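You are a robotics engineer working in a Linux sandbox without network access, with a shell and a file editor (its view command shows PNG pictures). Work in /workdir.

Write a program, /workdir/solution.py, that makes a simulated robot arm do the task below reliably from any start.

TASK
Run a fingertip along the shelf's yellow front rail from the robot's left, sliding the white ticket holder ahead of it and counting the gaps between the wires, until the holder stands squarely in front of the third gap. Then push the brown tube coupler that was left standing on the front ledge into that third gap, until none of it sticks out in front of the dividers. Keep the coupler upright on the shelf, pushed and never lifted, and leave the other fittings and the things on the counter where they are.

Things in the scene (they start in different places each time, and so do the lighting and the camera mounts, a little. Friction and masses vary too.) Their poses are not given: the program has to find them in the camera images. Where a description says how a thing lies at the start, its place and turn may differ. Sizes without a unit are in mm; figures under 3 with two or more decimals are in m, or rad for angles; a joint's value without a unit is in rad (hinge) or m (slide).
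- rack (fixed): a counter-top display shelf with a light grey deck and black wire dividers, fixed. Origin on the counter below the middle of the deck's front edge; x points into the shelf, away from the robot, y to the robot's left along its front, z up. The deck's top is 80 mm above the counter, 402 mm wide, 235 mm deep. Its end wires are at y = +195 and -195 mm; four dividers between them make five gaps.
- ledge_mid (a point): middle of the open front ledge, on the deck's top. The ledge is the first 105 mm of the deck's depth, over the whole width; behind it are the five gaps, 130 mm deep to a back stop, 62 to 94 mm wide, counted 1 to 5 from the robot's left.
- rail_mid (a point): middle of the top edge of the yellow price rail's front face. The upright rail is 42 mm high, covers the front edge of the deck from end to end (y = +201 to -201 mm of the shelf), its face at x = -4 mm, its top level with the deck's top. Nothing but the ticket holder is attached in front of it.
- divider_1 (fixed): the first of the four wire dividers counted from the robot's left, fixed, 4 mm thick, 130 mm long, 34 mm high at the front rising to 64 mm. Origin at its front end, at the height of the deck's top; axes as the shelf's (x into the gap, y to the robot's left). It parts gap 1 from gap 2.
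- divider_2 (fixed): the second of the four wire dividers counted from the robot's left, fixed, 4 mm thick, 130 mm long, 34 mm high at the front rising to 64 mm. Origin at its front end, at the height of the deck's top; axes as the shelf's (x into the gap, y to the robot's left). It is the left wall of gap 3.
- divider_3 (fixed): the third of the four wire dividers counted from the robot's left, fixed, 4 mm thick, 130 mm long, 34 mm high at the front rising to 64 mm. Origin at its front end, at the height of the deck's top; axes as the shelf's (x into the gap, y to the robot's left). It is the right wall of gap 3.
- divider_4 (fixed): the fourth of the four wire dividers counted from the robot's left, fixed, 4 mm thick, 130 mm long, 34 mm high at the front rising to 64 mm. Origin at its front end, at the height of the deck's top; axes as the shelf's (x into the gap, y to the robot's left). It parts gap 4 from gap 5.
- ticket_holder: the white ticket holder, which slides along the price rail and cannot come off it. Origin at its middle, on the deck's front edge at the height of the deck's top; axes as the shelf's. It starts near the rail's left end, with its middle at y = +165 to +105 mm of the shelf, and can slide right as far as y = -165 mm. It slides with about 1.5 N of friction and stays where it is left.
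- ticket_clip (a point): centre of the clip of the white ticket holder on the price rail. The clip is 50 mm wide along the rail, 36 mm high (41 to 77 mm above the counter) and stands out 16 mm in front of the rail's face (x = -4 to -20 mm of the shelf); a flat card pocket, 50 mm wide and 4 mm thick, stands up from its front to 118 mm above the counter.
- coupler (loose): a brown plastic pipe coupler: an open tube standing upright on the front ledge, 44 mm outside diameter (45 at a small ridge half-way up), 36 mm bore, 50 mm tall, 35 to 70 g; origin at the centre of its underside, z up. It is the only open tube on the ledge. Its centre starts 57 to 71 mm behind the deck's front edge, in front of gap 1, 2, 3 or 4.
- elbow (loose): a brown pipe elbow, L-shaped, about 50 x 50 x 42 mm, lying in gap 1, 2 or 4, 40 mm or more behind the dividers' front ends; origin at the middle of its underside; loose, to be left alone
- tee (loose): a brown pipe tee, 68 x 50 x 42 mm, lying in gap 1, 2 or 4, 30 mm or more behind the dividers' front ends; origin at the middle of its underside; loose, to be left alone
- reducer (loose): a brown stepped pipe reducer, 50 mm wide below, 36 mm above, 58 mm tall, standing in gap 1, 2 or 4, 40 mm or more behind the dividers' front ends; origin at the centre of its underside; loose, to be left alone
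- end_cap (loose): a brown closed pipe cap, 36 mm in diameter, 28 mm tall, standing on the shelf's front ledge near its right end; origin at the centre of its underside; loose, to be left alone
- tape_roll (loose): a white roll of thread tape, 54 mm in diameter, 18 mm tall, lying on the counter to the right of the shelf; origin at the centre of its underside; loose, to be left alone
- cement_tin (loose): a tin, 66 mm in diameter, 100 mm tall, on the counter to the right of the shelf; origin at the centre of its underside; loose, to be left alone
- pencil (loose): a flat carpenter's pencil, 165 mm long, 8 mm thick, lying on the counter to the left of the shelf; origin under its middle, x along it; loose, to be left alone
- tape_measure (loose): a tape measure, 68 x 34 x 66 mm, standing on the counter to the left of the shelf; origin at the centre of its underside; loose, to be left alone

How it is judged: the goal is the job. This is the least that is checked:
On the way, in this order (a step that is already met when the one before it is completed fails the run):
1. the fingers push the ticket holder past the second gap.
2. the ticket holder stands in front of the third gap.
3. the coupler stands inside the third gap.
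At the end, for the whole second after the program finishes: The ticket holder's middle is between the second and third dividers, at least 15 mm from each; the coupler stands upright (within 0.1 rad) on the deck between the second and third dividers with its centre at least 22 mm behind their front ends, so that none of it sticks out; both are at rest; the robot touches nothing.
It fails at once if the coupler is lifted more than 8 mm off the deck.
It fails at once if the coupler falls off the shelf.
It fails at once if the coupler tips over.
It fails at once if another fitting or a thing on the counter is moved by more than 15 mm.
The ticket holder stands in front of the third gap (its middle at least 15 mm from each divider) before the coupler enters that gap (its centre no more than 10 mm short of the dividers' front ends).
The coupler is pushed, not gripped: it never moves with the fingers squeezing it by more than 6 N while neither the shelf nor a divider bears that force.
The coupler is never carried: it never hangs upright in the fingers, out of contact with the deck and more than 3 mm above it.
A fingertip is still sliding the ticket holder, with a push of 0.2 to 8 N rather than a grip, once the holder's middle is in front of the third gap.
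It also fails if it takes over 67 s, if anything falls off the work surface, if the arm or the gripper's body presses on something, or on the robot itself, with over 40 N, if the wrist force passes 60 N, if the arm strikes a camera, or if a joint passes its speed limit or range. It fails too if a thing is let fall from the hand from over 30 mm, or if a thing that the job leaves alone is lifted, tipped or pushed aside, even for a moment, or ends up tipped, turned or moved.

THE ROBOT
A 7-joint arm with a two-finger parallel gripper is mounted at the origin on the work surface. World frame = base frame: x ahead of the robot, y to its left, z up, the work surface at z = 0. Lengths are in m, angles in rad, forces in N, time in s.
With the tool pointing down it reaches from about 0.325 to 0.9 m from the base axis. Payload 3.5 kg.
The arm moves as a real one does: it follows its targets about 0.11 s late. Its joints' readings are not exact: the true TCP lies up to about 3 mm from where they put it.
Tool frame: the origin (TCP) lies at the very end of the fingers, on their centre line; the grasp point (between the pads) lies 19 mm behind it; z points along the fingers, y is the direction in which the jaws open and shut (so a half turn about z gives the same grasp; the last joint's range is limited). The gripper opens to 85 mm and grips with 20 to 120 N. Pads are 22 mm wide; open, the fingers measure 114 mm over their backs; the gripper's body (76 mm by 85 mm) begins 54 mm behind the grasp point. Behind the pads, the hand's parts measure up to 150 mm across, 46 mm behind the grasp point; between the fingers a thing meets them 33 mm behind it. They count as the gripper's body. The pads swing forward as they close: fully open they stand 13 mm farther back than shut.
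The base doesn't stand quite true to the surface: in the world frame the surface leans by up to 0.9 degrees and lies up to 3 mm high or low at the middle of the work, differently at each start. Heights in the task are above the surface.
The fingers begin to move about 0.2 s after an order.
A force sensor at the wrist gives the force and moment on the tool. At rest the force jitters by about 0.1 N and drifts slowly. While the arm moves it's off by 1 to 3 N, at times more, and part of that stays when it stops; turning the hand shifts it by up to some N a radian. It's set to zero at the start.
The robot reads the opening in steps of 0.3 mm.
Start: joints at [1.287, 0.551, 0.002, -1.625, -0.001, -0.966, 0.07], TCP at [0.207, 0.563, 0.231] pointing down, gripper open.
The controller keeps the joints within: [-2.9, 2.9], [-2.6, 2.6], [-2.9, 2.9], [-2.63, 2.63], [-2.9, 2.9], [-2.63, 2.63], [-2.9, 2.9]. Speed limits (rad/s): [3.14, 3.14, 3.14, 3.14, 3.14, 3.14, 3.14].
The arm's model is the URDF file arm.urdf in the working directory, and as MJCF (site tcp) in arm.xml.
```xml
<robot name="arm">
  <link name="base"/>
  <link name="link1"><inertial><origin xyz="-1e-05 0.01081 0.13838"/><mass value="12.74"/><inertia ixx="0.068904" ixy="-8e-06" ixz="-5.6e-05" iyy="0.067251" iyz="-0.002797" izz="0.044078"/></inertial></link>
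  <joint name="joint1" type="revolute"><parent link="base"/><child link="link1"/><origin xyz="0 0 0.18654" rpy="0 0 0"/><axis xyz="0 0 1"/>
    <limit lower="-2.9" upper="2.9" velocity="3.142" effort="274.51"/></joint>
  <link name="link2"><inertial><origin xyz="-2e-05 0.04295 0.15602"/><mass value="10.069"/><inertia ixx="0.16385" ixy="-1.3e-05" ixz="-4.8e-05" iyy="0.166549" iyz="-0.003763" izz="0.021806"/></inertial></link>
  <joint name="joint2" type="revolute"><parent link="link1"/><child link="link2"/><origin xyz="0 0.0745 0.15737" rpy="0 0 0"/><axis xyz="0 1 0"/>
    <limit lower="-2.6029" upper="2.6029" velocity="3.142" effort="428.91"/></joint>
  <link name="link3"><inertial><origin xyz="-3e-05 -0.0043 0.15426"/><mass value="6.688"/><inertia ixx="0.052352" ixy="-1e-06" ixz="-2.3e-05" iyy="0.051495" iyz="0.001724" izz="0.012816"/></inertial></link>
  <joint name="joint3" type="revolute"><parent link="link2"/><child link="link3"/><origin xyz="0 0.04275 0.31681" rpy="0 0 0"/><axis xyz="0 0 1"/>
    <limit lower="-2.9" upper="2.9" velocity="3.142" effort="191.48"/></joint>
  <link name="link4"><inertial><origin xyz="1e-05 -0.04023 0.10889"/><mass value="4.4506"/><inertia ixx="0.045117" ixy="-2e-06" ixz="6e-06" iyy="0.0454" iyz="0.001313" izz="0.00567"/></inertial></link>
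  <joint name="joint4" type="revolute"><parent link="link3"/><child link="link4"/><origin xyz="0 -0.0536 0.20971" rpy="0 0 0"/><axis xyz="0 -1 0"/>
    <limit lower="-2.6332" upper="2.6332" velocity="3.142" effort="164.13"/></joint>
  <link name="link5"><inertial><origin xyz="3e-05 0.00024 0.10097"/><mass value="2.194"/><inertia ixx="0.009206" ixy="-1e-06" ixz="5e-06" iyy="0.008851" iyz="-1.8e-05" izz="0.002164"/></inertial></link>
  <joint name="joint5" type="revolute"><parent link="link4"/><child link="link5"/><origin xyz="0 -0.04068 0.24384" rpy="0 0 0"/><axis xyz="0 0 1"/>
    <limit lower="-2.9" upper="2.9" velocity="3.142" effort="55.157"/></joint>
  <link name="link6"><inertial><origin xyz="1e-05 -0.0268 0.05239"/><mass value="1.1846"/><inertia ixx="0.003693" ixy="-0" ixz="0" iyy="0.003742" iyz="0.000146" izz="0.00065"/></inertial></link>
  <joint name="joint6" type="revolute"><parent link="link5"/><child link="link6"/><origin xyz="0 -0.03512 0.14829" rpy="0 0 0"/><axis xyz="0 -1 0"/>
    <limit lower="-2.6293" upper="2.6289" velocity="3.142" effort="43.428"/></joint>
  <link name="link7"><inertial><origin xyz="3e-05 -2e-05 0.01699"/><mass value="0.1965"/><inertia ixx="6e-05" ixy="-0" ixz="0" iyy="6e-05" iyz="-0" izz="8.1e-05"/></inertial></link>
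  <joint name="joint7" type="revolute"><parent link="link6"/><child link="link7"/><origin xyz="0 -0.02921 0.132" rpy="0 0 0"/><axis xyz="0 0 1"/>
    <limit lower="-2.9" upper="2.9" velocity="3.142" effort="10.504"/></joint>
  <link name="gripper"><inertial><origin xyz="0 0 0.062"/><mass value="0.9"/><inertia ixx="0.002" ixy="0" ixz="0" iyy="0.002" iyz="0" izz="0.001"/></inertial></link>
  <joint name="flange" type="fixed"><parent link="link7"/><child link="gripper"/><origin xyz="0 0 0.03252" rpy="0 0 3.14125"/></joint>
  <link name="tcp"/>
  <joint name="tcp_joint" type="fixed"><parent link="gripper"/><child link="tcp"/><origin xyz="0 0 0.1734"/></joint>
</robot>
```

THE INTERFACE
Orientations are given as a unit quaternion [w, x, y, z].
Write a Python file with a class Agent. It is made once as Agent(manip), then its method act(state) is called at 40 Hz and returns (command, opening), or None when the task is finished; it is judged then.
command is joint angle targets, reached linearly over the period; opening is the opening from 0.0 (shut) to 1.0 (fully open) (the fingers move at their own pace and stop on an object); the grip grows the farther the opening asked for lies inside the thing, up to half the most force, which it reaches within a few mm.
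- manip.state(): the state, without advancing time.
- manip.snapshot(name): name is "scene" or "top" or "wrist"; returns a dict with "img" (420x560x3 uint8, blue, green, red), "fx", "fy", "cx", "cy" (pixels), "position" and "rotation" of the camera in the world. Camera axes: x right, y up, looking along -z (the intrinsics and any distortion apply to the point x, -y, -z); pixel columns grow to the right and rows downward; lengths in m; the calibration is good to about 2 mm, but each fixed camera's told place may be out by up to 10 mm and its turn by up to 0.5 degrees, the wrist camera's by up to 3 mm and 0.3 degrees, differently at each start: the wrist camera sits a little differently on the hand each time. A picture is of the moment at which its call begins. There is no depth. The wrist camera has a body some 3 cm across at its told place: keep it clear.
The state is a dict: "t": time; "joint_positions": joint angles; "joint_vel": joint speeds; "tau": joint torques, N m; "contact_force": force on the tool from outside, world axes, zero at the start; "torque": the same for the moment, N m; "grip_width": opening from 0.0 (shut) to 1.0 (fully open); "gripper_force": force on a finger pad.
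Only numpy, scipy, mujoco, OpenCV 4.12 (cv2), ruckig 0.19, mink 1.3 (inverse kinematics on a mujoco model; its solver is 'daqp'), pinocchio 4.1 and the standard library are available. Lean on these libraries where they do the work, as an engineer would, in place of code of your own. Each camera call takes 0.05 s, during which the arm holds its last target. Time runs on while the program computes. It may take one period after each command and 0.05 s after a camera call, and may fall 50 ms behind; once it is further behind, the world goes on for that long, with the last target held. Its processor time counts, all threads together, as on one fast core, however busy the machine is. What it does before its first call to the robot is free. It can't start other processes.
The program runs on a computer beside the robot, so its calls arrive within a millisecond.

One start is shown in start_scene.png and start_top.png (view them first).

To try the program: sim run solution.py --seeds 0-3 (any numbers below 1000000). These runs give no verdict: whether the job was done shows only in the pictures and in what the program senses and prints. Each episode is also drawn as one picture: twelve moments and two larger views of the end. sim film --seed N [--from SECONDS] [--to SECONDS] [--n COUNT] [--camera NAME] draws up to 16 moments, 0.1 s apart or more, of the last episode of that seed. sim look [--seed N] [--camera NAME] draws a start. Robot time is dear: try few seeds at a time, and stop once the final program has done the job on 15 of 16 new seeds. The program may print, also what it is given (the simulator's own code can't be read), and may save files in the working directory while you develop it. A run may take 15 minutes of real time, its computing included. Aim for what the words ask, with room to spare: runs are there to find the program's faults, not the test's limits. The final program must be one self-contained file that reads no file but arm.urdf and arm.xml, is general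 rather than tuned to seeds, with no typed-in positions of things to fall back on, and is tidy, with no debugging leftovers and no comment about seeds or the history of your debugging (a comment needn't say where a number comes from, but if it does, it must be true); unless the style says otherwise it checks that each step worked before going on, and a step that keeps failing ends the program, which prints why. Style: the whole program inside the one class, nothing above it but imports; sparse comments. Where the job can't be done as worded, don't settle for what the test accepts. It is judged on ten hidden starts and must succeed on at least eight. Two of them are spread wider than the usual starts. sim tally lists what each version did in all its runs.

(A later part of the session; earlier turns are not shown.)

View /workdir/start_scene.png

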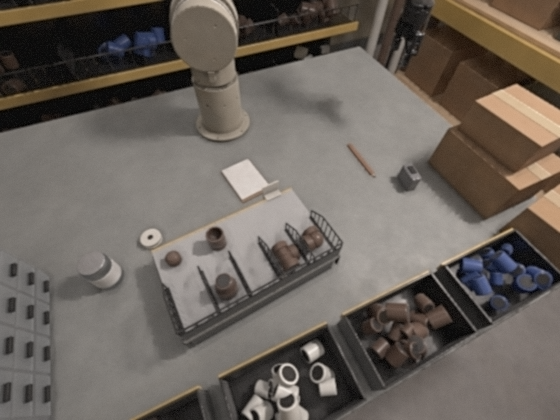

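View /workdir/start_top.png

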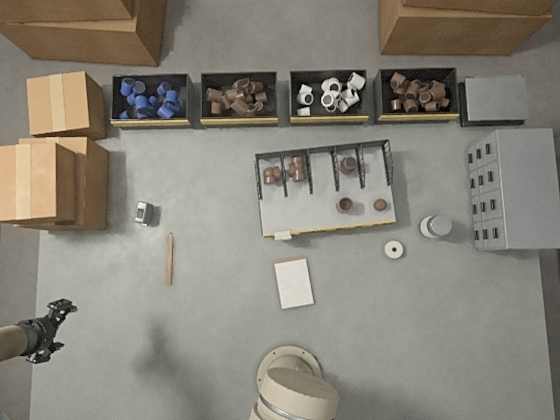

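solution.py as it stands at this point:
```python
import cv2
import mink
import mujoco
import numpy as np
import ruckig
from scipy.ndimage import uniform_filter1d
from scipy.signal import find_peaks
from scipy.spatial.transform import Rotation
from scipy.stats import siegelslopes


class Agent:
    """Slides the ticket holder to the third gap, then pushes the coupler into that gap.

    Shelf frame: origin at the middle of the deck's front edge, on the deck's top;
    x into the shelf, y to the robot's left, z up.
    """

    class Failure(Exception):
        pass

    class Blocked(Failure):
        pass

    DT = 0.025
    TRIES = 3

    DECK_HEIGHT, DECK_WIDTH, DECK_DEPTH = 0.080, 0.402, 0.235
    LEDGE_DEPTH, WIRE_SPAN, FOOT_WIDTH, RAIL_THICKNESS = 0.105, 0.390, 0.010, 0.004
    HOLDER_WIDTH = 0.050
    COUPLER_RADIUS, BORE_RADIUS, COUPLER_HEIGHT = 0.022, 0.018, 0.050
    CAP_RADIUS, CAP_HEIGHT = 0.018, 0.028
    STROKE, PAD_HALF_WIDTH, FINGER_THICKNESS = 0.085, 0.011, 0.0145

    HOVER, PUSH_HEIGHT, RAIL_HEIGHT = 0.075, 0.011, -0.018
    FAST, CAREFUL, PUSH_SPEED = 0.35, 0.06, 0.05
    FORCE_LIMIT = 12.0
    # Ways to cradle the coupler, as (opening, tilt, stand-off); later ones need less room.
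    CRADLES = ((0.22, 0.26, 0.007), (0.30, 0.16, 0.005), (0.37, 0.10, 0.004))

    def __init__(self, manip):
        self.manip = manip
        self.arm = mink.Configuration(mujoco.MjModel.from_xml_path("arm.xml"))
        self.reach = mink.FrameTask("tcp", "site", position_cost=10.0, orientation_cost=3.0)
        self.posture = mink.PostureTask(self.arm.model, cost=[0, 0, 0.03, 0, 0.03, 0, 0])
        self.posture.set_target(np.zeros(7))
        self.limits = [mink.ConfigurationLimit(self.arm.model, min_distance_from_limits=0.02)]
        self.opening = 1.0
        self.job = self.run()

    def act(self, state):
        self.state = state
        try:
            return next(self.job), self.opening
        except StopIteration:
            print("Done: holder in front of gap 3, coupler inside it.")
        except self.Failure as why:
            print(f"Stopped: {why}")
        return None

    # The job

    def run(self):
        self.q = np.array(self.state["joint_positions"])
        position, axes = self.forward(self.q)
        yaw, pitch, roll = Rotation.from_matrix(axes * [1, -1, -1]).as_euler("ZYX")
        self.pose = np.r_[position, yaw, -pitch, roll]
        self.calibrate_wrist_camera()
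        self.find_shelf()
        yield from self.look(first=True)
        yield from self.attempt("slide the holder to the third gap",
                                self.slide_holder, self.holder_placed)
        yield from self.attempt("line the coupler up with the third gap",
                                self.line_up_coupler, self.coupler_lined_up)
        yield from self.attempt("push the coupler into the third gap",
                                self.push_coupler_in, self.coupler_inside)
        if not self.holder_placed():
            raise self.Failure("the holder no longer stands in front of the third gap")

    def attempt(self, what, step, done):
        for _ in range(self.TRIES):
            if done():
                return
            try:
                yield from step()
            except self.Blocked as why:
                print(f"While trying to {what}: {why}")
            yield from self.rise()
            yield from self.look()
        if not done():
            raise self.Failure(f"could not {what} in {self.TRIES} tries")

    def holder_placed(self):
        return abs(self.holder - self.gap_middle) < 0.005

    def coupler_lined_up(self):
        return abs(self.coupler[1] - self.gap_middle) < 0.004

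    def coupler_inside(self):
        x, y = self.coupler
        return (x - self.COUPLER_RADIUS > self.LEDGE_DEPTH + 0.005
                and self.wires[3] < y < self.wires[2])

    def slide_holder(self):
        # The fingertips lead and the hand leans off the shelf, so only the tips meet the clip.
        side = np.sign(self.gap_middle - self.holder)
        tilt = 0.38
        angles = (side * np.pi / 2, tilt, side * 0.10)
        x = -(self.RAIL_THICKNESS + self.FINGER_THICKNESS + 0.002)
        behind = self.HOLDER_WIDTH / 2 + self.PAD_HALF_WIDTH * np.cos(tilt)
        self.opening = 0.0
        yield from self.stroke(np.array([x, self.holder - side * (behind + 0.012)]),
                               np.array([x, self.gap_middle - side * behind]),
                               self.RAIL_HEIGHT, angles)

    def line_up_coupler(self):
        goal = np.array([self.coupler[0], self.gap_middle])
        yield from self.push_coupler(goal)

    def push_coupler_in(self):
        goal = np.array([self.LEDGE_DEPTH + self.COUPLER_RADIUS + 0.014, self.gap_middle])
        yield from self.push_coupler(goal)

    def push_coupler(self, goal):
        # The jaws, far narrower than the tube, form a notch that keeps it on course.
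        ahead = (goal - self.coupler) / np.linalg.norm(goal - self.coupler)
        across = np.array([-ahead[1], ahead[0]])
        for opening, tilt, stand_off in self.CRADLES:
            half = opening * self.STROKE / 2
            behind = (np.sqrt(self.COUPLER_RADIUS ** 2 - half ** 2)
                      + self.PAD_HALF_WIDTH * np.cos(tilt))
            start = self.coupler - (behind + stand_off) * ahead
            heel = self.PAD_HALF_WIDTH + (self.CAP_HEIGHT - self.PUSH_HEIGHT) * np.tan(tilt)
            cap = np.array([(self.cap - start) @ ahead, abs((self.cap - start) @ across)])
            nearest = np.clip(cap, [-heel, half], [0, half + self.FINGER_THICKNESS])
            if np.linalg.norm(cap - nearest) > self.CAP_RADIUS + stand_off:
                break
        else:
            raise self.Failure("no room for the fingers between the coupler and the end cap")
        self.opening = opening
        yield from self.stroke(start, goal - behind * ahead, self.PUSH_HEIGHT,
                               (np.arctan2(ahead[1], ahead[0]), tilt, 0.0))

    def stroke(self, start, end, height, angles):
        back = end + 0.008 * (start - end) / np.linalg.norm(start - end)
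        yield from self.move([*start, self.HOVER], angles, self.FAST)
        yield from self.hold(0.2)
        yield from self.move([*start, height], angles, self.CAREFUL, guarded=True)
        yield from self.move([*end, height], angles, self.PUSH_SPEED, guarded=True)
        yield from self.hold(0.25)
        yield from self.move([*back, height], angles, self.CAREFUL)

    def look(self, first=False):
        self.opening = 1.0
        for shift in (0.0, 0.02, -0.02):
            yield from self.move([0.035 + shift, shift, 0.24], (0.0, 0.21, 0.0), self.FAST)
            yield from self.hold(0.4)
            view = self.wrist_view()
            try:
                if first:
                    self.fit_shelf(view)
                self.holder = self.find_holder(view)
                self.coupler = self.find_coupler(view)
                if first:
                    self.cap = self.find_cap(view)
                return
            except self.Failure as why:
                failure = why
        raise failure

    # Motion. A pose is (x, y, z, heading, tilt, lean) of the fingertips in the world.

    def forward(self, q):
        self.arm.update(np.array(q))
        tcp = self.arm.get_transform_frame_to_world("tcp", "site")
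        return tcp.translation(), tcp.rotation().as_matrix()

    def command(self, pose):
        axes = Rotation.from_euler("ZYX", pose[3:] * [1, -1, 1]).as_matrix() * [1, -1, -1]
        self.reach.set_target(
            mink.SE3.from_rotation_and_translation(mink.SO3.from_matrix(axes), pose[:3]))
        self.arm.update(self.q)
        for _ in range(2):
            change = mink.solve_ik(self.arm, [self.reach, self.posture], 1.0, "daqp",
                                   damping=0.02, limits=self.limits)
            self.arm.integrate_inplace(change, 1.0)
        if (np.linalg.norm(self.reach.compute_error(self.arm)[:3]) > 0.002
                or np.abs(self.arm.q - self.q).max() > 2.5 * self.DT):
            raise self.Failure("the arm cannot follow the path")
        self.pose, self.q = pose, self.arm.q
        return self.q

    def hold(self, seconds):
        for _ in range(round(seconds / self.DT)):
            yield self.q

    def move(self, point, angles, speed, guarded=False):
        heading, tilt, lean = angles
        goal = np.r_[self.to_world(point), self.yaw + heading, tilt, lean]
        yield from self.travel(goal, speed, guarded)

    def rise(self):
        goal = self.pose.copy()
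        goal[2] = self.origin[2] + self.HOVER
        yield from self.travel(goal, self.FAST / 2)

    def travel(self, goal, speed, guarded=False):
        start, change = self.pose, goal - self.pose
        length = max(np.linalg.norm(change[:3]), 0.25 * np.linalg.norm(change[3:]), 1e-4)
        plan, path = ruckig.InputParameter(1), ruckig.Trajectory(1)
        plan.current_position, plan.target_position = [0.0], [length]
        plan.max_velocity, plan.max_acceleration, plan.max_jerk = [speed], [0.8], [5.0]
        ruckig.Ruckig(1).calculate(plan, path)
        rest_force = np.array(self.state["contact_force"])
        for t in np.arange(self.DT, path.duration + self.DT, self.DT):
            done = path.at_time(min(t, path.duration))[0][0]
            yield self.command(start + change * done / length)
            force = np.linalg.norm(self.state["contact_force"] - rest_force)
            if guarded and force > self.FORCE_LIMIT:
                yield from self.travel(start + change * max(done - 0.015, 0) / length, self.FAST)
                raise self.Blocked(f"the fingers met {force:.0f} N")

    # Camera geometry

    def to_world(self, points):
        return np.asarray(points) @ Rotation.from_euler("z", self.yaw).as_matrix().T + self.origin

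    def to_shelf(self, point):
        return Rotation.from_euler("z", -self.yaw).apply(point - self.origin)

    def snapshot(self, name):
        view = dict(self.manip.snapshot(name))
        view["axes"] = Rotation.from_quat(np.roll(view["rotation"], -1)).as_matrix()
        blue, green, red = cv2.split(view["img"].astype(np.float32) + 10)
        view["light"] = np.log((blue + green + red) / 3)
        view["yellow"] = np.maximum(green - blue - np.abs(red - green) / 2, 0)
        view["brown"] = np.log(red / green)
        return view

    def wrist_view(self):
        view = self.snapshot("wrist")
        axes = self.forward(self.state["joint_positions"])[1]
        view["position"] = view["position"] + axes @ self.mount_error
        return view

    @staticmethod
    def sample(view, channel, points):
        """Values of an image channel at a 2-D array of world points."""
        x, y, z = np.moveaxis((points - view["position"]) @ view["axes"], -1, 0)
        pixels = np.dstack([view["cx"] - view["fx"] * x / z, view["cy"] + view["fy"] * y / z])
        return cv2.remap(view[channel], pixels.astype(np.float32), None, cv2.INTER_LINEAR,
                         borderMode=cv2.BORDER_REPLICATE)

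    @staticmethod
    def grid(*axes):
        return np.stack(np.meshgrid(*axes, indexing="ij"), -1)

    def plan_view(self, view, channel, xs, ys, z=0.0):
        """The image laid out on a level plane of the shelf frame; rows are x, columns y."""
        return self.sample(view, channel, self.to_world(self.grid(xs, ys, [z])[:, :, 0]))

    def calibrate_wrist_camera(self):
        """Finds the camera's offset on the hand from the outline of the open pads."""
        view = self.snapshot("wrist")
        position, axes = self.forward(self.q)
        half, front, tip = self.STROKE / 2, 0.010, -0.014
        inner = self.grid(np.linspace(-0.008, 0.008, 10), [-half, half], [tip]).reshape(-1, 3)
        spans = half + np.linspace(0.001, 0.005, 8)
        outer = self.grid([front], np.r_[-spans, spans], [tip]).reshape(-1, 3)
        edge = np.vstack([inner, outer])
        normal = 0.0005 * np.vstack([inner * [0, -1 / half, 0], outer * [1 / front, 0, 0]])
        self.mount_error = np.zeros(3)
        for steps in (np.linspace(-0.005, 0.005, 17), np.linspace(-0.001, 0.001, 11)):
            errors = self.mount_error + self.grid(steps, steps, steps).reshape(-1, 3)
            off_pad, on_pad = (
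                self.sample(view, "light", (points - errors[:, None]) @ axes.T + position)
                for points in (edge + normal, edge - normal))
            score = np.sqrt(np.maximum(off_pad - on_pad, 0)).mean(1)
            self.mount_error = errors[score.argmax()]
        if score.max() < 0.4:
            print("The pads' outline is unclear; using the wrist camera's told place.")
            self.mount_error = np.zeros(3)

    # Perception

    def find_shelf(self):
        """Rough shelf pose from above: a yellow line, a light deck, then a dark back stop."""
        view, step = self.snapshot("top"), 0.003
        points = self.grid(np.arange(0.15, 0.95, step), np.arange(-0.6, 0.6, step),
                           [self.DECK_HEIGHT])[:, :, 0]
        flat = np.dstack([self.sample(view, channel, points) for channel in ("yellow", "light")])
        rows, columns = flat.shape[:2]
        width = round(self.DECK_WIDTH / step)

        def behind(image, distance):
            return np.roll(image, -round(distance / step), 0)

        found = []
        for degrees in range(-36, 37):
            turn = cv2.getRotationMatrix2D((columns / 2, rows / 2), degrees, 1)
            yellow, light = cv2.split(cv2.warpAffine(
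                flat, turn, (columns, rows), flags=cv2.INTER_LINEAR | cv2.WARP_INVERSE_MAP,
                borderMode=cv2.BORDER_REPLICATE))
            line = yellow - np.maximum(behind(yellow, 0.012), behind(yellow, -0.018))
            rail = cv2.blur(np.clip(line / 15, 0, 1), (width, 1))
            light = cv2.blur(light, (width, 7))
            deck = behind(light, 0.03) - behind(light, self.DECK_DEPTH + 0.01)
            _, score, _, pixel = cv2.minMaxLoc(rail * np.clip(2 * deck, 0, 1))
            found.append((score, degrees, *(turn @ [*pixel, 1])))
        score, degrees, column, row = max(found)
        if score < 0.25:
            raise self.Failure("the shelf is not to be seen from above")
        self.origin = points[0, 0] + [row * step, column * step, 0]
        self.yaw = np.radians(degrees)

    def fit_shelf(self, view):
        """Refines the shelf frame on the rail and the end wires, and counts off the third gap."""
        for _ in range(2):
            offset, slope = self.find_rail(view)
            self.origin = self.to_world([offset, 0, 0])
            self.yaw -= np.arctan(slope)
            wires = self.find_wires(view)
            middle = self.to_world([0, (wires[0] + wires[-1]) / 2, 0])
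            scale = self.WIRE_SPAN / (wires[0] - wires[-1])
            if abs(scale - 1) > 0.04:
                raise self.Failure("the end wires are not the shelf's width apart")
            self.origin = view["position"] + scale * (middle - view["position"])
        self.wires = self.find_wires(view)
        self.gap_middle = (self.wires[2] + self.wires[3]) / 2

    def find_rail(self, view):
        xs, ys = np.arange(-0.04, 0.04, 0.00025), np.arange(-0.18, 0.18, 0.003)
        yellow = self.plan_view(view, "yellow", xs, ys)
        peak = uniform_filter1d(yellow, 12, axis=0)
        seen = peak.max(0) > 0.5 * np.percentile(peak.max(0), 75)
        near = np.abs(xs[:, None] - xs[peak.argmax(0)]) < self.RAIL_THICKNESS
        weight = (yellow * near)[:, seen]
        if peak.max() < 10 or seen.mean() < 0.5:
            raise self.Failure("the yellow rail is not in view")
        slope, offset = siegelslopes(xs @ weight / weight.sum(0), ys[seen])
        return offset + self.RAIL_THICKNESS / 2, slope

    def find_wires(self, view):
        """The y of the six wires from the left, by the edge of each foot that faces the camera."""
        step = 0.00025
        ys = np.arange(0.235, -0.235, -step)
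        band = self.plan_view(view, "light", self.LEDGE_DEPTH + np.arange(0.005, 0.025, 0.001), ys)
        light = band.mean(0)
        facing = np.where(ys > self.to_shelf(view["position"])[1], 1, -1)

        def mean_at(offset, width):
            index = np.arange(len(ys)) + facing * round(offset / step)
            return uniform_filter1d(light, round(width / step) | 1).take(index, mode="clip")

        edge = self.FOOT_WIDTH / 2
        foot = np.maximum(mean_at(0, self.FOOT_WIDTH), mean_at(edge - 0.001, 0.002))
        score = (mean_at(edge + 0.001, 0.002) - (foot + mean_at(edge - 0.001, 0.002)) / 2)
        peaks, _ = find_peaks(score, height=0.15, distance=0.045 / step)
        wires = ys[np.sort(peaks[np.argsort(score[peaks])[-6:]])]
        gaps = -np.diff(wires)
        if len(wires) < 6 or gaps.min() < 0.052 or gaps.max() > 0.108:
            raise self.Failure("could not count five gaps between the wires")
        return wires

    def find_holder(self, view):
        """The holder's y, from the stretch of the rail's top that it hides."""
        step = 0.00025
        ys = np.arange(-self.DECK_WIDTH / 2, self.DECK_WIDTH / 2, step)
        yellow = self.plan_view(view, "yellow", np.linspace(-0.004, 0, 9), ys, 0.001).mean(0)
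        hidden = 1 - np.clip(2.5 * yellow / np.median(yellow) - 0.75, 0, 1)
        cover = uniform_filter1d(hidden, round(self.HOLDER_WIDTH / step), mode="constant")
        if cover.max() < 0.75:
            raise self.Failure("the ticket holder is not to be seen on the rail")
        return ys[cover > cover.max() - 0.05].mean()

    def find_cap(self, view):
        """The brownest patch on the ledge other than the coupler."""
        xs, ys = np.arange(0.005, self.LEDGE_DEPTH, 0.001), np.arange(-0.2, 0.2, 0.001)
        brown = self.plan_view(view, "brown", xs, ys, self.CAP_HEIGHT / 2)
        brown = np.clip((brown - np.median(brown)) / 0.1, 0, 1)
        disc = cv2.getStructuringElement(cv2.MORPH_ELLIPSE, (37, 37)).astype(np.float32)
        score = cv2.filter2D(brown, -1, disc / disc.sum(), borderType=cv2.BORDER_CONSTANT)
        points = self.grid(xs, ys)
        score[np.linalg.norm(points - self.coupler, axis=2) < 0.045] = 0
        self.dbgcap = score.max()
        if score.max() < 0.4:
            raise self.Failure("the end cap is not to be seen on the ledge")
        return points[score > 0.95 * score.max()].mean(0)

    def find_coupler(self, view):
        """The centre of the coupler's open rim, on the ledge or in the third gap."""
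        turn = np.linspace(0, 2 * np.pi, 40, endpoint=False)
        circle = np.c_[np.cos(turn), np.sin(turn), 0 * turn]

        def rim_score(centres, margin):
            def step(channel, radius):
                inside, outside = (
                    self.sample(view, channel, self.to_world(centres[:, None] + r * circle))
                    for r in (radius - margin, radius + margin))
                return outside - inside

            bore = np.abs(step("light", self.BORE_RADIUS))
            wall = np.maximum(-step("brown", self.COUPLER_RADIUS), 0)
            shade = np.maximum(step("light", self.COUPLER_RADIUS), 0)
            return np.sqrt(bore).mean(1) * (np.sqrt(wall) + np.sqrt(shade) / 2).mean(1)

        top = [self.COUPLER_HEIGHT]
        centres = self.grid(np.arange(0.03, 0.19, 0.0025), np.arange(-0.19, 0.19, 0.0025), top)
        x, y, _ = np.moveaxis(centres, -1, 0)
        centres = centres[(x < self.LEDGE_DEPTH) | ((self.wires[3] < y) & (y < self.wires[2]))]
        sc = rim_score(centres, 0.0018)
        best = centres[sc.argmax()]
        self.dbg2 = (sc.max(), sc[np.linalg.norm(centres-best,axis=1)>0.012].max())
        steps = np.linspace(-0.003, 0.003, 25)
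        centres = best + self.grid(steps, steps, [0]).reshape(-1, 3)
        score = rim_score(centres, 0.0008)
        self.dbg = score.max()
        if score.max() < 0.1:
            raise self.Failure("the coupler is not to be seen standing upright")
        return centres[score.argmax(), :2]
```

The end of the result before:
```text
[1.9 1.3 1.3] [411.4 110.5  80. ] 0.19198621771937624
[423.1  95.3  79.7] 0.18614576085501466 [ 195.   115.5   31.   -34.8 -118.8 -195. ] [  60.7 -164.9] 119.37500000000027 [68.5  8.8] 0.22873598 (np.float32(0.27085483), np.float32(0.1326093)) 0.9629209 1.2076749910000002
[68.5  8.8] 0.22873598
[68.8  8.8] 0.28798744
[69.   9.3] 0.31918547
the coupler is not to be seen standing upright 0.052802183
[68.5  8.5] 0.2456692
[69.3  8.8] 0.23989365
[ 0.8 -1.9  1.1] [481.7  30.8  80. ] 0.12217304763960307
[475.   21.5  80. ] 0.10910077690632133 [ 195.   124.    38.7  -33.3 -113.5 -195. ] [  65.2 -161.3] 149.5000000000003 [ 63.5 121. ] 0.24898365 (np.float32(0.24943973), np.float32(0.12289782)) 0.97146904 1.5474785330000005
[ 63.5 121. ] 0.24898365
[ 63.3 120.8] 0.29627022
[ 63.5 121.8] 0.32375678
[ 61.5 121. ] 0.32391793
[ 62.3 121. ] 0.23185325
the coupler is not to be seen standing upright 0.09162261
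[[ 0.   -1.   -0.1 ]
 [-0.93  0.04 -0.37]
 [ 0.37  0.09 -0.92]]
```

```bash
cd /workdir; sed -i 's/tilt, side \* 0.10)/tilt, -side * 0.10)/' solution.py; sed -i 's/,.38,-.1))/,.38,.1))/' mk.py; python3 mk.py; sim run touch.py --seeds 1,9
```

```text
seed 1: ran (54.14 s, 0.32 s of it while the program computed)
  peaks (forces smoothed over 0.04 s; joint_speed as a share of its limit): {'wrist_N': 6.57, 'joint_speed': 0.74}
  printed:
    origin [423.   95.3  79.7] yaw 10.7 mount [1.9 1.3 1.3] wires [ 195.   115.5   31.2  -34.5 -119.  -195. ] cap [  60.5 -165.2]
    t 2.8 holder err 121.6 coupler [68.3 10.4] [0.25, 0.3, 0.13, 0.96]
       F 2.2touch [ 0.  0. -1.] 59 [ 40.  160.    1.6]
       F 1.7touch [ 0.  0. -1.] 63 [  40.  -115.     1.1]
       F 3.2touch [1. 0. 0.] 103 [-14.8  29.8 -18. ]
       F 2.4touch [1. 0. 0.] 112 [-14.1 -50.2 -18. ]
       F 1.7   F 3.6t 38.1 holder err 0.0 coupler [68.5 10.4] [0.29, 0.32, 0.12, 0.96]
       F 2.0   F 1.8t 45.4 holder err 0.3 coupler [68.5  0.4] [0.28, 0.32, 0.12, 0.96]
       F 1.7   F 2.3t 52.8 holder err 0.1 coupler [139.5  -1.6] [0.22, 0.26, 0.13, 0.96]
    Done: holder in front of gap 3, coupler inside it.
    q4 min -2.32 1799217844.173
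seed 9: ran (56.93 s, 0.25 s of it while the program computed)
  peaks (forces smoothed over 0.04 s; joint_speed as a share of its limit): {'wrist_N': 7.4, 'joint_speed': 0.71}
  printed:
    origin [474.8  21.3  79.7] yaw 6.2 mount [ 0.8 -1.9  1.1] wires [ 195.   124.2   38.7  -33.3 -113.5 -195. ] cap [  65.1 -161.5]
    t 3.0 holder err 146.8 coupler [ 63.8 118.5] [0.25, 0.28, 0.13, 0.97]
       F 1.6touch [ 0.  0. -1.] 76 [40. 40.  0.]
       F 2.1touch [ 0.  0. -1.] 69 [  40.  -115.     0.7]
       F 2.4touch [1. 0. 0.] 93 [-16.1  29.8 -18.1]
       F 3.1touch [1. 0. 0.] 103 [-15.2 -50.2 -18.1]
       F 2.0   F 3.7t 38.6 holder err 0.5 coupler [ 64.  118.3] [0.27, 0.29, 0.13, 0.97]
       F 1.6   F 2.0t 48.1 holder err 0.4 coupler [65.   0.3] [0.23, 0.31, 0.12, 0.97]
       F 1.7   F 1.6t 55.6 holder err 0.5 coupler [140.3  -2. ] [0.2, 0.27, 0.12, 0.97]
    Done: holder in front of gap 3, coupler inside it.
    q4 min -2.23 1799217843.803
seed 1 drawn, picture: /workdir/pics/film_5_1.png
seed 9 drawn, picture: /workdir/pics/film_5_9.png
2 run
```

View /workdir/pics/film_5_9.png

```bash
cd /workdir; sim film --seed 9 --from 31 --to 54 --n 16 --camera wrist
```

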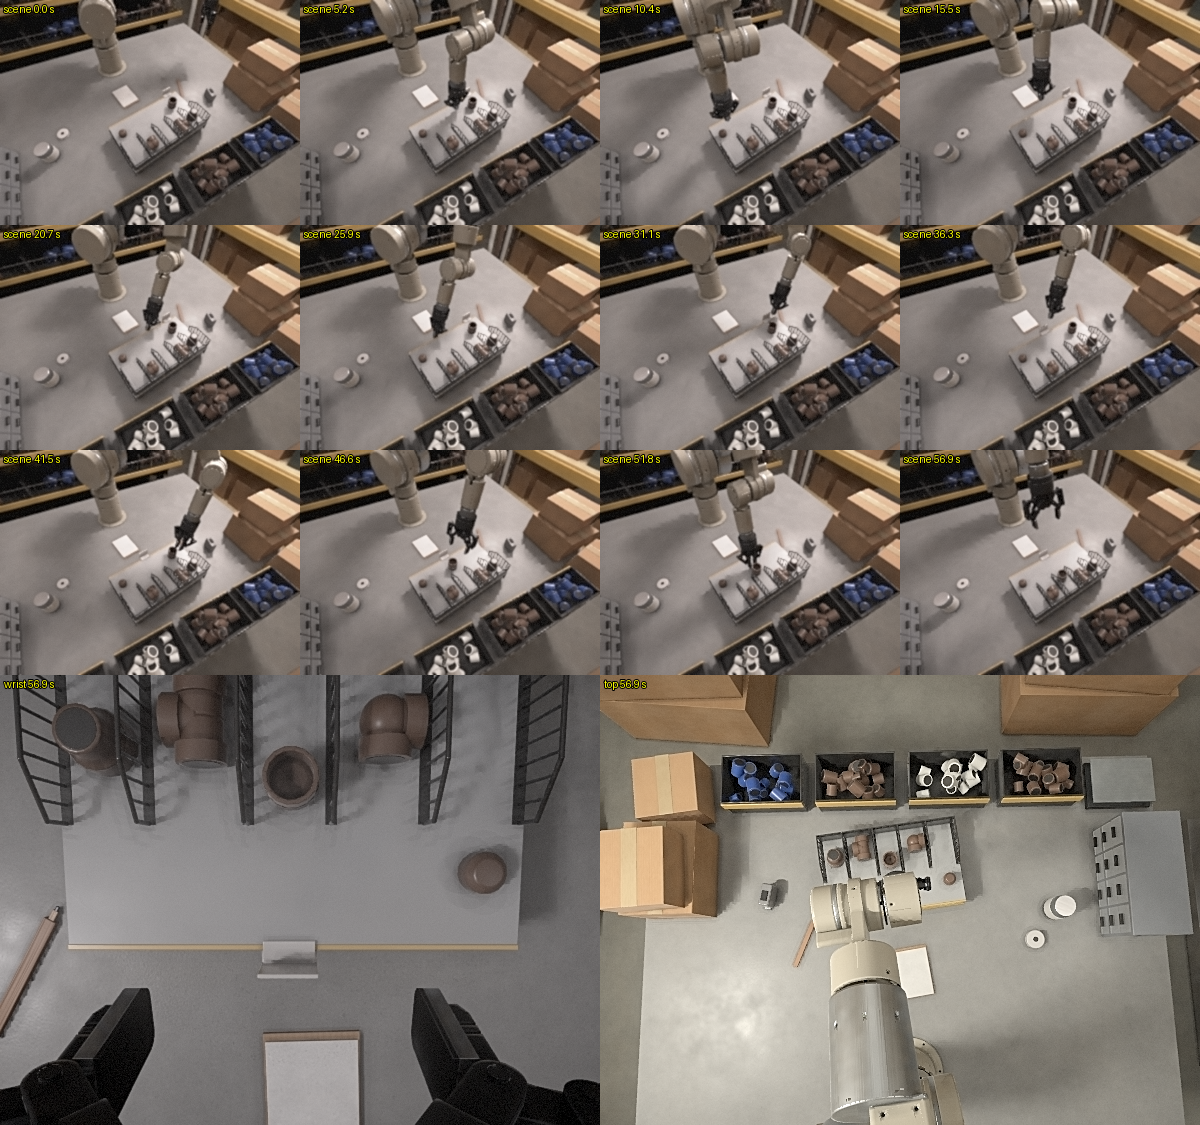

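```text
picture: /workdir/pics/part_0_9.png
```

View /workdir/pics/part_0_9.png

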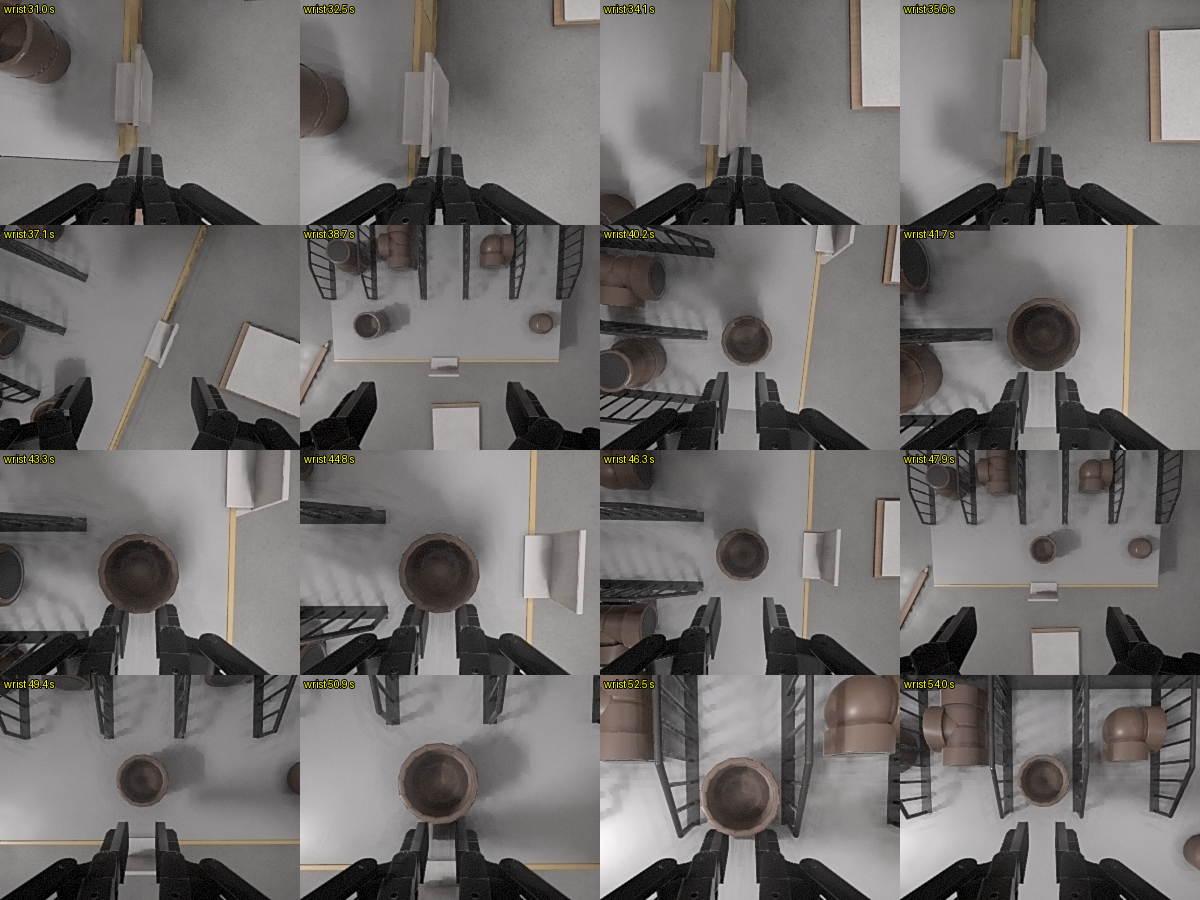

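```bash
cd /workdir; python3 - <<'E'
s=open('solution.py').read()
s=s.replace("x = -(self.RAIL_THICKNESS + self.FINGER_THICKNESS + 0.002)","x = -(self.RAIL_THICKNESS + self.TIP_THICKNESS + 0.003)")
s=s.replace("STROKE, PAD_HALF_WIDTH, FINGER_THICKNESS = 0.085, 0.011, 0.0145","STROKE, PAD_HALF_WIDTH, TIP_THICKNESS, FINGER_THICKNESS = 0.085, 0.011, 0.011, 0.0145")
s=s.replace("max(np.linalg.norm(change[:3]), 0.25 * np.linalg.norm(change[3:]), 1e-4)","max(np.linalg.norm(np.r_[change[:3], 0.3 * change[3:]]), 1e-4)")
s=s.replace("> 2.5 * self.DT","> 2.8 * self.DT").replace("score.max() < 0.1:","score.max() < 0.12:")
open('solution.py','w').write(s)
E
cat > sweep.py <<'E'
from solution import *
import itertools
class K(Agent):
    def calibrate_wrist_camera(s):pass
    def find_shelf(s):s.origin=np.array([*s.c[:2],.08]);s.yaw=s.c[2]
    def look(s,first=False):
        yield from s.move([.035,0,.24],(0,.21,0),s.FAST)
        s.n=0 if first else s.n+1
        s.gap_middle=s.c[4];s.wires=s.gap_middle+np.array([0,0,.03,-.03]);s.cap=np.array([.06,-.175])
        s.holder=.165 if s.n<1 else s.gap_middle
        s.coupler=np.array([.057 if s.n<3 else .14,s.c[3] if s.n<2 else s.gap_middle])
for x in (.36,.39,.48,.58):
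  w=0;bad=[];q4=0;mq=np.zeros(7);T=0
  for c in itertools.product([x],(-.2,0,.22),(-.4,0,.4),(.165,-.1),(-.03,.03)):
    A=K(None);A.c=c;A.state=dict(joint_positions=[1.287,.551,.002,-1.625,0,-.966,.07],contact_force=np.zeros(3));Q=[]
    try:
        for q in A.job:Q.append(q)
    except Agent.Failure as e:bad.append((c,len(Q),A.n))
    Q=np.array(Q);w=max(w,abs(np.diff(Q,axis=0)).max()*40);mq=np.maximum(mq,abs(Q).max(0));T=max(T,len(Q)/40)
  print(x,round(w,2),mq.round(2),T,bad)
E
time python3 sweep.py
```

```text
0.36 2.79 [1.48 1.01 0.58 2.54 0.57 1.26 2.88] 33.875 [((0.36, -0.2, 0, 0.165, -0.03), 162, 0), ((0.36, -0.2, 0, 0.165, 0.03), 162, 0), ((0.36, -0.2, 0, -0.1, -0.03), 162, 0), ((0.36, -0.2, 0, -0.1, 0.03), 162, 0), ((0.36, -0.2, 0.4, 0.165, -0.03), 160, 0), ((0.36, -0.2, 0.4, 0.165, 0.03), 160, 0), ((0.36, -0.2, 0.4, -0.1, -0.03), 160, 0), ((0.36, -0.2, 0.4, -0.1, 0.03), 160, 0), ((0.36, 0, 0.4, 0.165, -0.03), 132, 0), ((0.36, 0, 0.4, 0.165, 0.03), 132, 0), ((0.36, 0, 0.4, -0.1, -0.03), 132, 0), ((0.36, 0, 0.4, -0.1, 0.03), 132, 0)]
0.39 2.79 [1.44 1.02 0.63 2.46 0.5  1.29 2.88] 33.9 [((0.39, -0.2, 0.4, 0.165, -0.03), 162, 0), ((0.39, -0.2, 0.4, 0.165, 0.03), 162, 0), ((0.39, -0.2, 0.4, -0.1, -0.03), 162, 0), ((0.39, -0.2, 0.4, -0.1, 0.03), 162, 0), ((0.39, 0, 0.4, 0.165, -0.03), 136, 0), ((0.39, 0, 0.4, 0.165, 0.03), 136, 0), ((0.39, 0, 0.4, -0.1, -0.03), 136, 0), ((0.39, 0, 0.4, -0.1, 0.03), 136, 0)]
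0.48 2.07 [1.31 1.11 0.66 2.4  0.38 1.41 2.82] 33.95 []
0.58 1.66 [1.29 1.27 0.58 2.17 0.33 1.63 2.71] 34.075 []

real	1m11.896s
user	1m12.221s
sys	0m0.220s
```

```bash
cd /workdir; python3 - <<'E'
s=open('solution.py').read()
s=s.replace('''        for t in np.arange(self.DT, path.duration + self.DT, self.DT):
            done = path.at_time(min(t, path.duration))[0][0]
            yield self.command(start + change * done / length)
''','''        t, pace = 0.0, 1.0
        while t < path.duration:
            t = min(t + pace * self.DT, path.duration)
            done, before = path.at_time(t)[0][0], self.q
            yield self.command(start + change * done / length)
            joint_speed = max(np.abs(self.q - before).max() / self.DT, 1e-6)
            pace = np.clip(pace * self.JOINT_SPEED / joint_speed, 0.2, 1.0)
''')
s=s.replace("    FORCE_LIMIT = 12.0\n","    JOINT_SPEED, FORCE_LIMIT = 1.8, 12.0\n")
open('solution.py','w').write(s)
E
python3 sweep.py; python3 mk.py; sim run dev.py --seeds 22,27,30,13,14,25 | grep -v drawn
```

```text
0.36 1.91 [1.48 1.01 0.75 2.61 0.89 1.26 2.88] 34.075 [((0.36, -0.2, 0.4, 0.165, -0.03), 293, 0), ((0.36, -0.2, 0.4, 0.165, 0.03), 293, 0), ((0.36, -0.2, 0.4, -0.1, -0.03), 293, 0), ((0.36, -0.2, 0.4, -0.1, 0.03), 293, 0)]
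0.39 1.93 [1.44 1.02 0.71 2.61 0.75 1.29 2.88] 34.1 []
0.48 1.85 [1.31 1.11 0.66 2.4  0.38 1.41 2.82] 33.95 []
0.58 1.66 [1.29 1.27 0.58 2.17 0.33 1.63 2.71] 34.075 []
seed 22: ran (41.66 s, 0.46 s of it while the program computed)
  peaks (forces smoothed over 0.04 s; joint_speed as a share of its limit): {'wrist_N': 14.18, 'joint_speed': 0.55}
  printed:
    origin [503.4  -5.9  78.7] yaw 3.2 mount [ 1.7 -1.3 -0.2] wires [ 195.   125.2   40.5  -41.5 -123.3 -195. ] cap [  53.3 -159.1]
    t 3.4 holder err 143.1 coupler [ 34.2 -73.2] [0.35, 0.37, 0.16, 0.98]
       F 1.6   F 3.9t 15.1 holder err 0.6 coupler [ 34.5 -73.2] [0.32, 0.35, 0.17, 0.98]
       F 2.6   F 2.0t 24.4 holder err -0.5 coupler [34.5 -1.5] [0.35, 0.48, 0.14, 0.98]
    While trying to push the coupler into the third gap: the fingers met 13 N
    t 29.7 holder err -0.1 coupler [34.5 -1.2] [0.34, 0.47, 0.14, 0.98]
    While trying to push the coupler into the third gap: the fingers met 12 N
    t 35.0 holder err -0.1 coupler [34.5 -1.2] [0.34, 0.47, 0.14, 0.98]
    While trying to push the coupler into the third gap: the fingers met 12 N
    t 40.2 holder err 0.0 coupler [34.5 -1.5] [0.34, 0.47, 0.14, 0.98]
    Stopped: could not push the coupler into the third gap in 3 tries
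    q4 min -2.23 1799218202.557
seed 27: ran (32.57 s, 0.33 s of it while the program computed)
  peaks (forces smoothed over 0.04 s; joint_speed as a share of its limit): {'wrist_N': 2.33, 'joint_speed': 0.57}
  printed:
    origin [453.8 -39.9  83.5] yaw -5.1 mount [ 0.6 -2.5 -0.4] wires [ 195.   121.5   46.   -33.  -121.  -195. ] cap [  56.9 -170.8]
    t 3.5 holder err 119.6 coupler [ 70.8 -71.2] [0.32, 0.4, 0.15, 0.98]
       F 1.5   F 3.4t 14.7 holder err -0.1 coupler [ 71.  -71.5] [0.31, 0.39, 0.15, 0.98]
       F 2.0   F 2.4t 23.9 holder err -0.1 coupler [71. -3.] [0.33, 0.39, 0.14, 0.98]
       F 1.9   F 1.6t 31.2 holder err -0.1 coupler [139.5  -3.5] [0.34, 0.43, 0.15, 0.98]
    Done: holder in front of gap 3, coupler inside it.
    q4 min -2.26 1799218202.558
seed 30: ran (33.98 s, 0.38 s of it while the program computed)
  peaks (forces smoothed over 0.04 s; joint_speed as a share of its limit): {'wrist_N': 8.88, 'joint_speed': 0.57}
  printed:
    origin [461.1 -20.1  81.8] yaw 1.6 mount [ 2.5 -0.8 -0.6] wires [ 195.   123.    41.   -40.8 -113.3 -195. ] cap [  45.7 -157.9]
    t 3.4 holder err 154.8 coupler [ 41.3 -77.6] [0.34, 0.39, 0.19, 0.89]
       F 1.8   F 9.4t 15.3 holder err 2.1 coupler [ 41.3 -77.4] [0.34, 0.4, 0.18, 0.89]
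       F 2.0   F 2.5t 24.7 holder err 2.0 coupler [41.5 -0.1] [0.28, 0.41, 0.17, 0.89]
       F 1.9   F 2.1t 32.6 holder err 2.0 coupler [139.8   0.1] [0.29, 0.36, 0.18, 0.89]
    Done: holder in front of gap 3, coupler inside it.
    q4 min -2.32 1799218202.771
seed 13: ran (34.0 s, 0.45 s of it while the program computed)
  peaks (forces smoothed over 0.04 s; joint_speed as a share of its limit): {'wrist_N': 8.98, 'joint_speed': 0.52}
  printed:
    origin [410.8 149.7  82. ] yaw -6.8 mount [ 0.8 -2.3  1.7] wires [ 195.   124.2   47.2  -40.  -123.3 -195. ] cap [  67. -172.]
    t 3.1 holder err 148.1 coupler [ 65.3 124.4] [0.34, 0.3, 0.14, 0.98]
       F 6.7   F 8.6t 14.9 holder err -0.1 coupler [ 65.3 124.1] [0.34, 0.31, 0.13, 0.98]
       F 1.6   F 2.6t 25.2 holder err -0.1 coupler [67.3 -0.6] [0.28, 0.35, 0.14, 0.98]
       F 1.6   F 2.1t 32.6 holder err 0.0 coupler [140.8  -3.9] [0.26, 0.32, 0.13, 0.98]
    Done: holder in front of gap 3, coupler inside it.
    q4 min -2.26 1799218203.317
seed 14: ran (31.27 s, 0.22 s of it while the program computed)
  peaks (forces smoothed over 0.04 s; joint_speed as a share of its limit): {'wrist_N': 2.35, 'joint_speed': 0.56}
  printed:
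    origin [501.6  -2.9  82. ] yaw 8.3 mount [ 2.1 -1.5  1.1] wires [ 195.   118.    40.7  -35.  -114.5 -195. ] cap [  43.6 -171.6]
    t 3.3 holder err 134.4 coupler [71.3  6.1] [0.22, 0.26, 0.14, 0.92]
       F 1.7   F 3.8t 14.7 holder err 1.6 coupler [71.5  5.9] [0.23, 0.29, 0.14, 0.92]
       F 1.7   F 1.4t 22.6 holder err 1.9 coupler [70.8  0.9] [0.22, 0.25, 0.14, 0.92]
       F 1.8   F 2.2t 29.9 holder err 1.8 coupler [139.   -0.1] [0.23, 0.3, 0.14, 0.92]
    Done: holder in front of gap 3, coupler inside it.
    q4 min -2.15 1799218253.487
seed 25: ran (40.99 s, 0.19 s of it while the program computed)
  peaks (forces smoothed over 0.04 s; joint_speed as a share of its limit): {'wrist_N': 12.59, 'joint_speed': 0.57}
  printed:
    origin [ 494.2 -141.1   80.8] yaw -4.0 mount [1.9 1.1 1.1] wires [ 195.   112.5   35.2  -34.3 -112.3 -195. ] cap [  58.4 -163.5]
    t 3.6 holder err 142.9 coupler [30.  44.3] [0.32, 0.4, 0.17, 0.98]
       F 1.6   F 3.6t 15.2 holder err 2.4 coupler [34.8 34.8] [0.33, 0.42, 0.18, 0.98]
       F 1.5   F 2.3t 23.7 holder err 3.3 coupler [35.5  1.8] [0.33, 0.42, 0.18, 0.98]
    While trying to push the coupler into the third gap: the fingers met 12 N
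    t 29.0 holder err 3.6 coupler [35.5  1.8] [0.33, 0.42, 0.18, 0.98]
    While trying to push the coupler into the third gap: the fingers met 12 N
    t 34.3 holder err 3.8 coupler [35.5  1.8] [0.33, 0.42, 0.17, 0.98]
    While trying to push the coupler into the third gap: the fingers met 12 N
    t 39.6 holder err 3.8 coupler [35.5  1.8] [0.33, 0.43, 0.18, 0.98]
    Stopped: could not push the coupler into the third gap in 3 tries
    q4 min -2.21 1799218257.596
6 run
```

```bash
cd /workdir; python3 -c "
import pickle,cv2,numpy as np
T=[]
for t in ('1799218202.557','1799218202.771','1799218257.596'):
    L=pickle.load(open(f'd/r{t}.pkl','rb'));T.append(L[2][1]['img'])
cv2.imwrite('m.png',cv2.convertScaleAbs(np.hstack(T),alpha=1.3))"; sim film --seed 25 --from 7 --to 27.5 --n 16 --camera scene;  sim film --seed 25 --from 7 --to 27.5 --n 16 --camera wrist
```

View /workdir/m.png

```text
picture: /workdir/pics/part_1_25.png
picture: /workdir/pics/part_2_25.png
```

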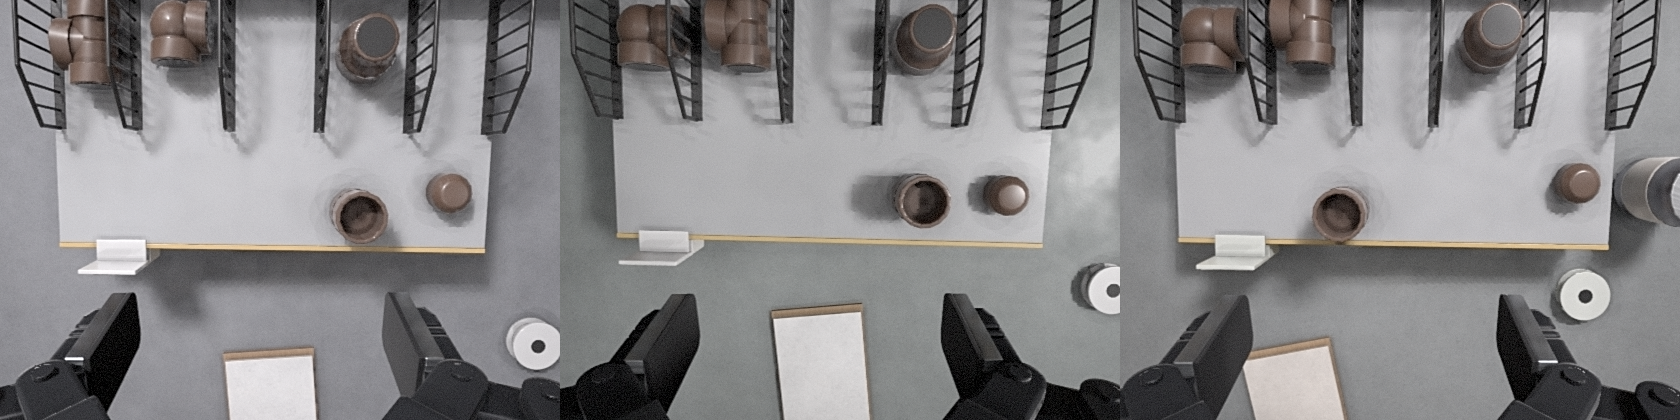

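```bash
cd /workdir; for s in $(seq 100 219); do echo $s $(sim look --seed $s --camera top); done > tl.txt; cat > t4.py <<'E'
from solution import *
import pickle,glob
class M:
    def snapshot(s,n): return s.d
m=M();m.d=pickle.load(open(sorted(glob.glob('d/p*.pkl'))[0],'rb'))['top'];A=Agent(m);R=[]
for l in open('tl.txt'):
    m.d['img']=cv2.imread(l.split()[-1]);A.find_shelf();v=A.snapshot('top')
    xs,ys=np.arange(0.008,.1,.001),np.arange(-.2,.2,.001)
    out=[]
    L=A.plan_view(v,'light',xs,ys,.025);mask=(L<np.median(L)-.15)&(cv2.blur(A.plan_view(v,'brown',xs,ys,.025),(5,5))>np.median(A.plan_view(v,'brown',xs,ys))+.04)
    sc=cv2.filter2D(mask.astype(np.float32),-1,cv2.getStructuringElement(2,(44,44)).astype(np.float32),borderType=0)
    for k in range(2):
        i,j=np.unravel_index(sc.argmax(),sc.shape);w=sc>sc.max()*.93;w[:,:max(j-20,0)]=0;w[:,j+20:]=0;I,J=np.nonzero(w);out.append((xs[0]*1e3+I.mean(),ys[0]*1e3+J.mean()));sc[:,max(j-45,0):j+45]=0
    out.sort(key=lambda p:-p[1]);R.append([int(l.split()[0]),*(A.origin[:2]*1e3),np.degrees(A.yaw),*out[0],*out[1],np.hypot(*np.subtract(*out))])
R=np.array(R);np.set_printoptions(precision=0,suppress=True,linewidth=200);np.save('R.npy',R)
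print(R.min(0),R.max(0));print(np.sort(R[:,4]));print(R[np.argsort(R[:,4])[:30]]);print(R[np.argsort(R[:,8])[:8]]);print(R[np.argsort(R[:,1])[:8]])
E
python3 t4.py
```

```text
[ 100.  398. -166.  -14.   34.  -90.   42. -176.   72.] [ 219.  549.  171.   13.   82.  140.   70. -155.  298.]
[34. 34. 35. 36. 36. 37. 37. 37. 39. 39. 39. 39. 42. 43. 43. 43. 43. 44. 44. 45. 45. 45. 46. 46. 47. 47. 47. 48. 48. 49. 49. 50. 50. 50. 50. 51. 51. 51. 52. 52. 53. 53. 53. 53. 53. 53. 53. 54. 54.
 54. 54. 54. 55. 55. 55. 55. 56. 57. 57. 57. 57. 58. 59. 59. 59. 59. 59. 60. 60. 61. 61. 61. 61. 61. 61. 62. 62. 62. 62. 62. 63. 64. 64. 65. 65. 65. 65. 65. 65. 65. 65. 66. 66. 66. 66. 67. 67. 68.
 68. 69. 69. 69. 70. 70. 70. 70. 71. 71. 72. 73. 74. 74. 75. 75. 76. 77. 78. 79. 79. 82.]
[[ 185.  446.  -95.   -4.   34.   31.   62. -170.  203.]
 [ 126.  496.   31.   12.   34.   89.   52. -165.  255.]
 [ 206.  455.  -17.   -4.   35.   -2.   61. -158.  158.]
 [ 192.  398.   -1.  -12.   36.   76.   70. -167.  245.]
 [ 211.  469.  -70.    1.   36.   14.   48. -164.  178.]
 [ 162.  510.   33.    5.   37.  122.   47. -165.  287.]
 [ 164.  485. -138.  -10.   37.  -16.   67. -161.  148.]
 [ 203.  438.   93.   -6.   37.   60.   54. -171.  231.]
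 [ 123.  505.  -66.   -9.   39.   -8.   43. -162.  154.]
 [ 134.  513.  138.    6.   39.   13.   56. -160.  174.]
 [ 207.  522.  -15.    1.   39.   51.   54. -161.  212.]
 [ 173.  470.  -18.   -2.   39.   -2.   51. -171.  170.]
 [ 113.  443.  -70.    2.   42.  109.   47. -163.  272.]
 [ 201.  438.   -5.    1.   43.    9.   56. -159.  168.]
 [ 182.  454.   98.   -6.   43.  -86.   48. -163.   77.]
 [ 170.  440.   63.   10.   43.   35.   49. -168.  203.]
 [ 205.  450.   58.   -7.   43.   -4.   64. -164.  162.]
 [ 111.  496. -103.    4.   44.   65.   63. -168.  234.]
 [ 145.  450.   28.   -7.   44.  -54.   64. -161.  109.]
 [ 142.  483.  -86.   11.   45.  -51.   65. -166.  116.]
 [ 124.  496.   22.    5.   45.  -10.   56. -171.  162.]
 [ 107.  491.  -59.    5.   45.   23.   66. -157.  181.]
 [ 132.  452.  -39.   10.   46.  -76.   55. -166.   91.]
 [ 118.  528.   30.   -6.   46.   24.   51. -164.  187.]
 [ 209.  474.   22.  -12.   47.   12.   63. -157.  170.]
 [ 148.  494.  -56.    5.   47.   87.   52. -157.  244.]
 [ 150.  445.   14.   -6.   47.   73.   62. -170.  244.]
 [ 174.  459.   15.   -2.   48.  -90.   58. -162.   72.]
 [ 212.  504. -102.    7.   48.   20.   46. -163.  183.]
 [ 160.  473.   41.    1.   49.  -87.   45. -169.   82.]]
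[[ 174.  459.   15.   -2.   48.  -90.   58. -162.   72.]
 [ 182.  454.   98.   -6.   43.  -86.   48. -163.   77.]
 [ 160.  473.   41.    1.   49.  -87.   45. -169.   82.]
 [ 166.  428.  -90.   -9.   69.  -81.   58. -164.   84.]
 [ 125.  465.  -12.   -8.   79.  -82.   47. -161.   85.]
 [ 210.  467.   71.    3.   65.  -76.   65. -162.   86.]
 [ 138.  470.  -52.   11.   61.  -68.   66. -156.   88.]
 [ 101.  525.  -78.    0.   70.  -78.   69. -168.   90.]]
[[ 192.  398.   -1.  -12.   36.   76.   70. -167.  245.]
 [ 130.  408.  -35.   -4.   70.   56.   46. -169.  226.]
 [ 180.  412.  -59.   -7.   65.  -59.   69. -165.  105.]
 [ 155.  416.   40.    2.   65.   67.   56. -169.  236.]
 [ 161.  418.   89.   -7.   57.    4.   67. -164.  168.]
 [ 105.  420.  170.   -1.   71.   73.   47. -166.  240.]
 [ 168.  420.  -38.    6.   70.   79.   62. -162.  241.]
 [ 139.  422.  -81.  -13.   79.   -6.   62. -159.  154.]]
```

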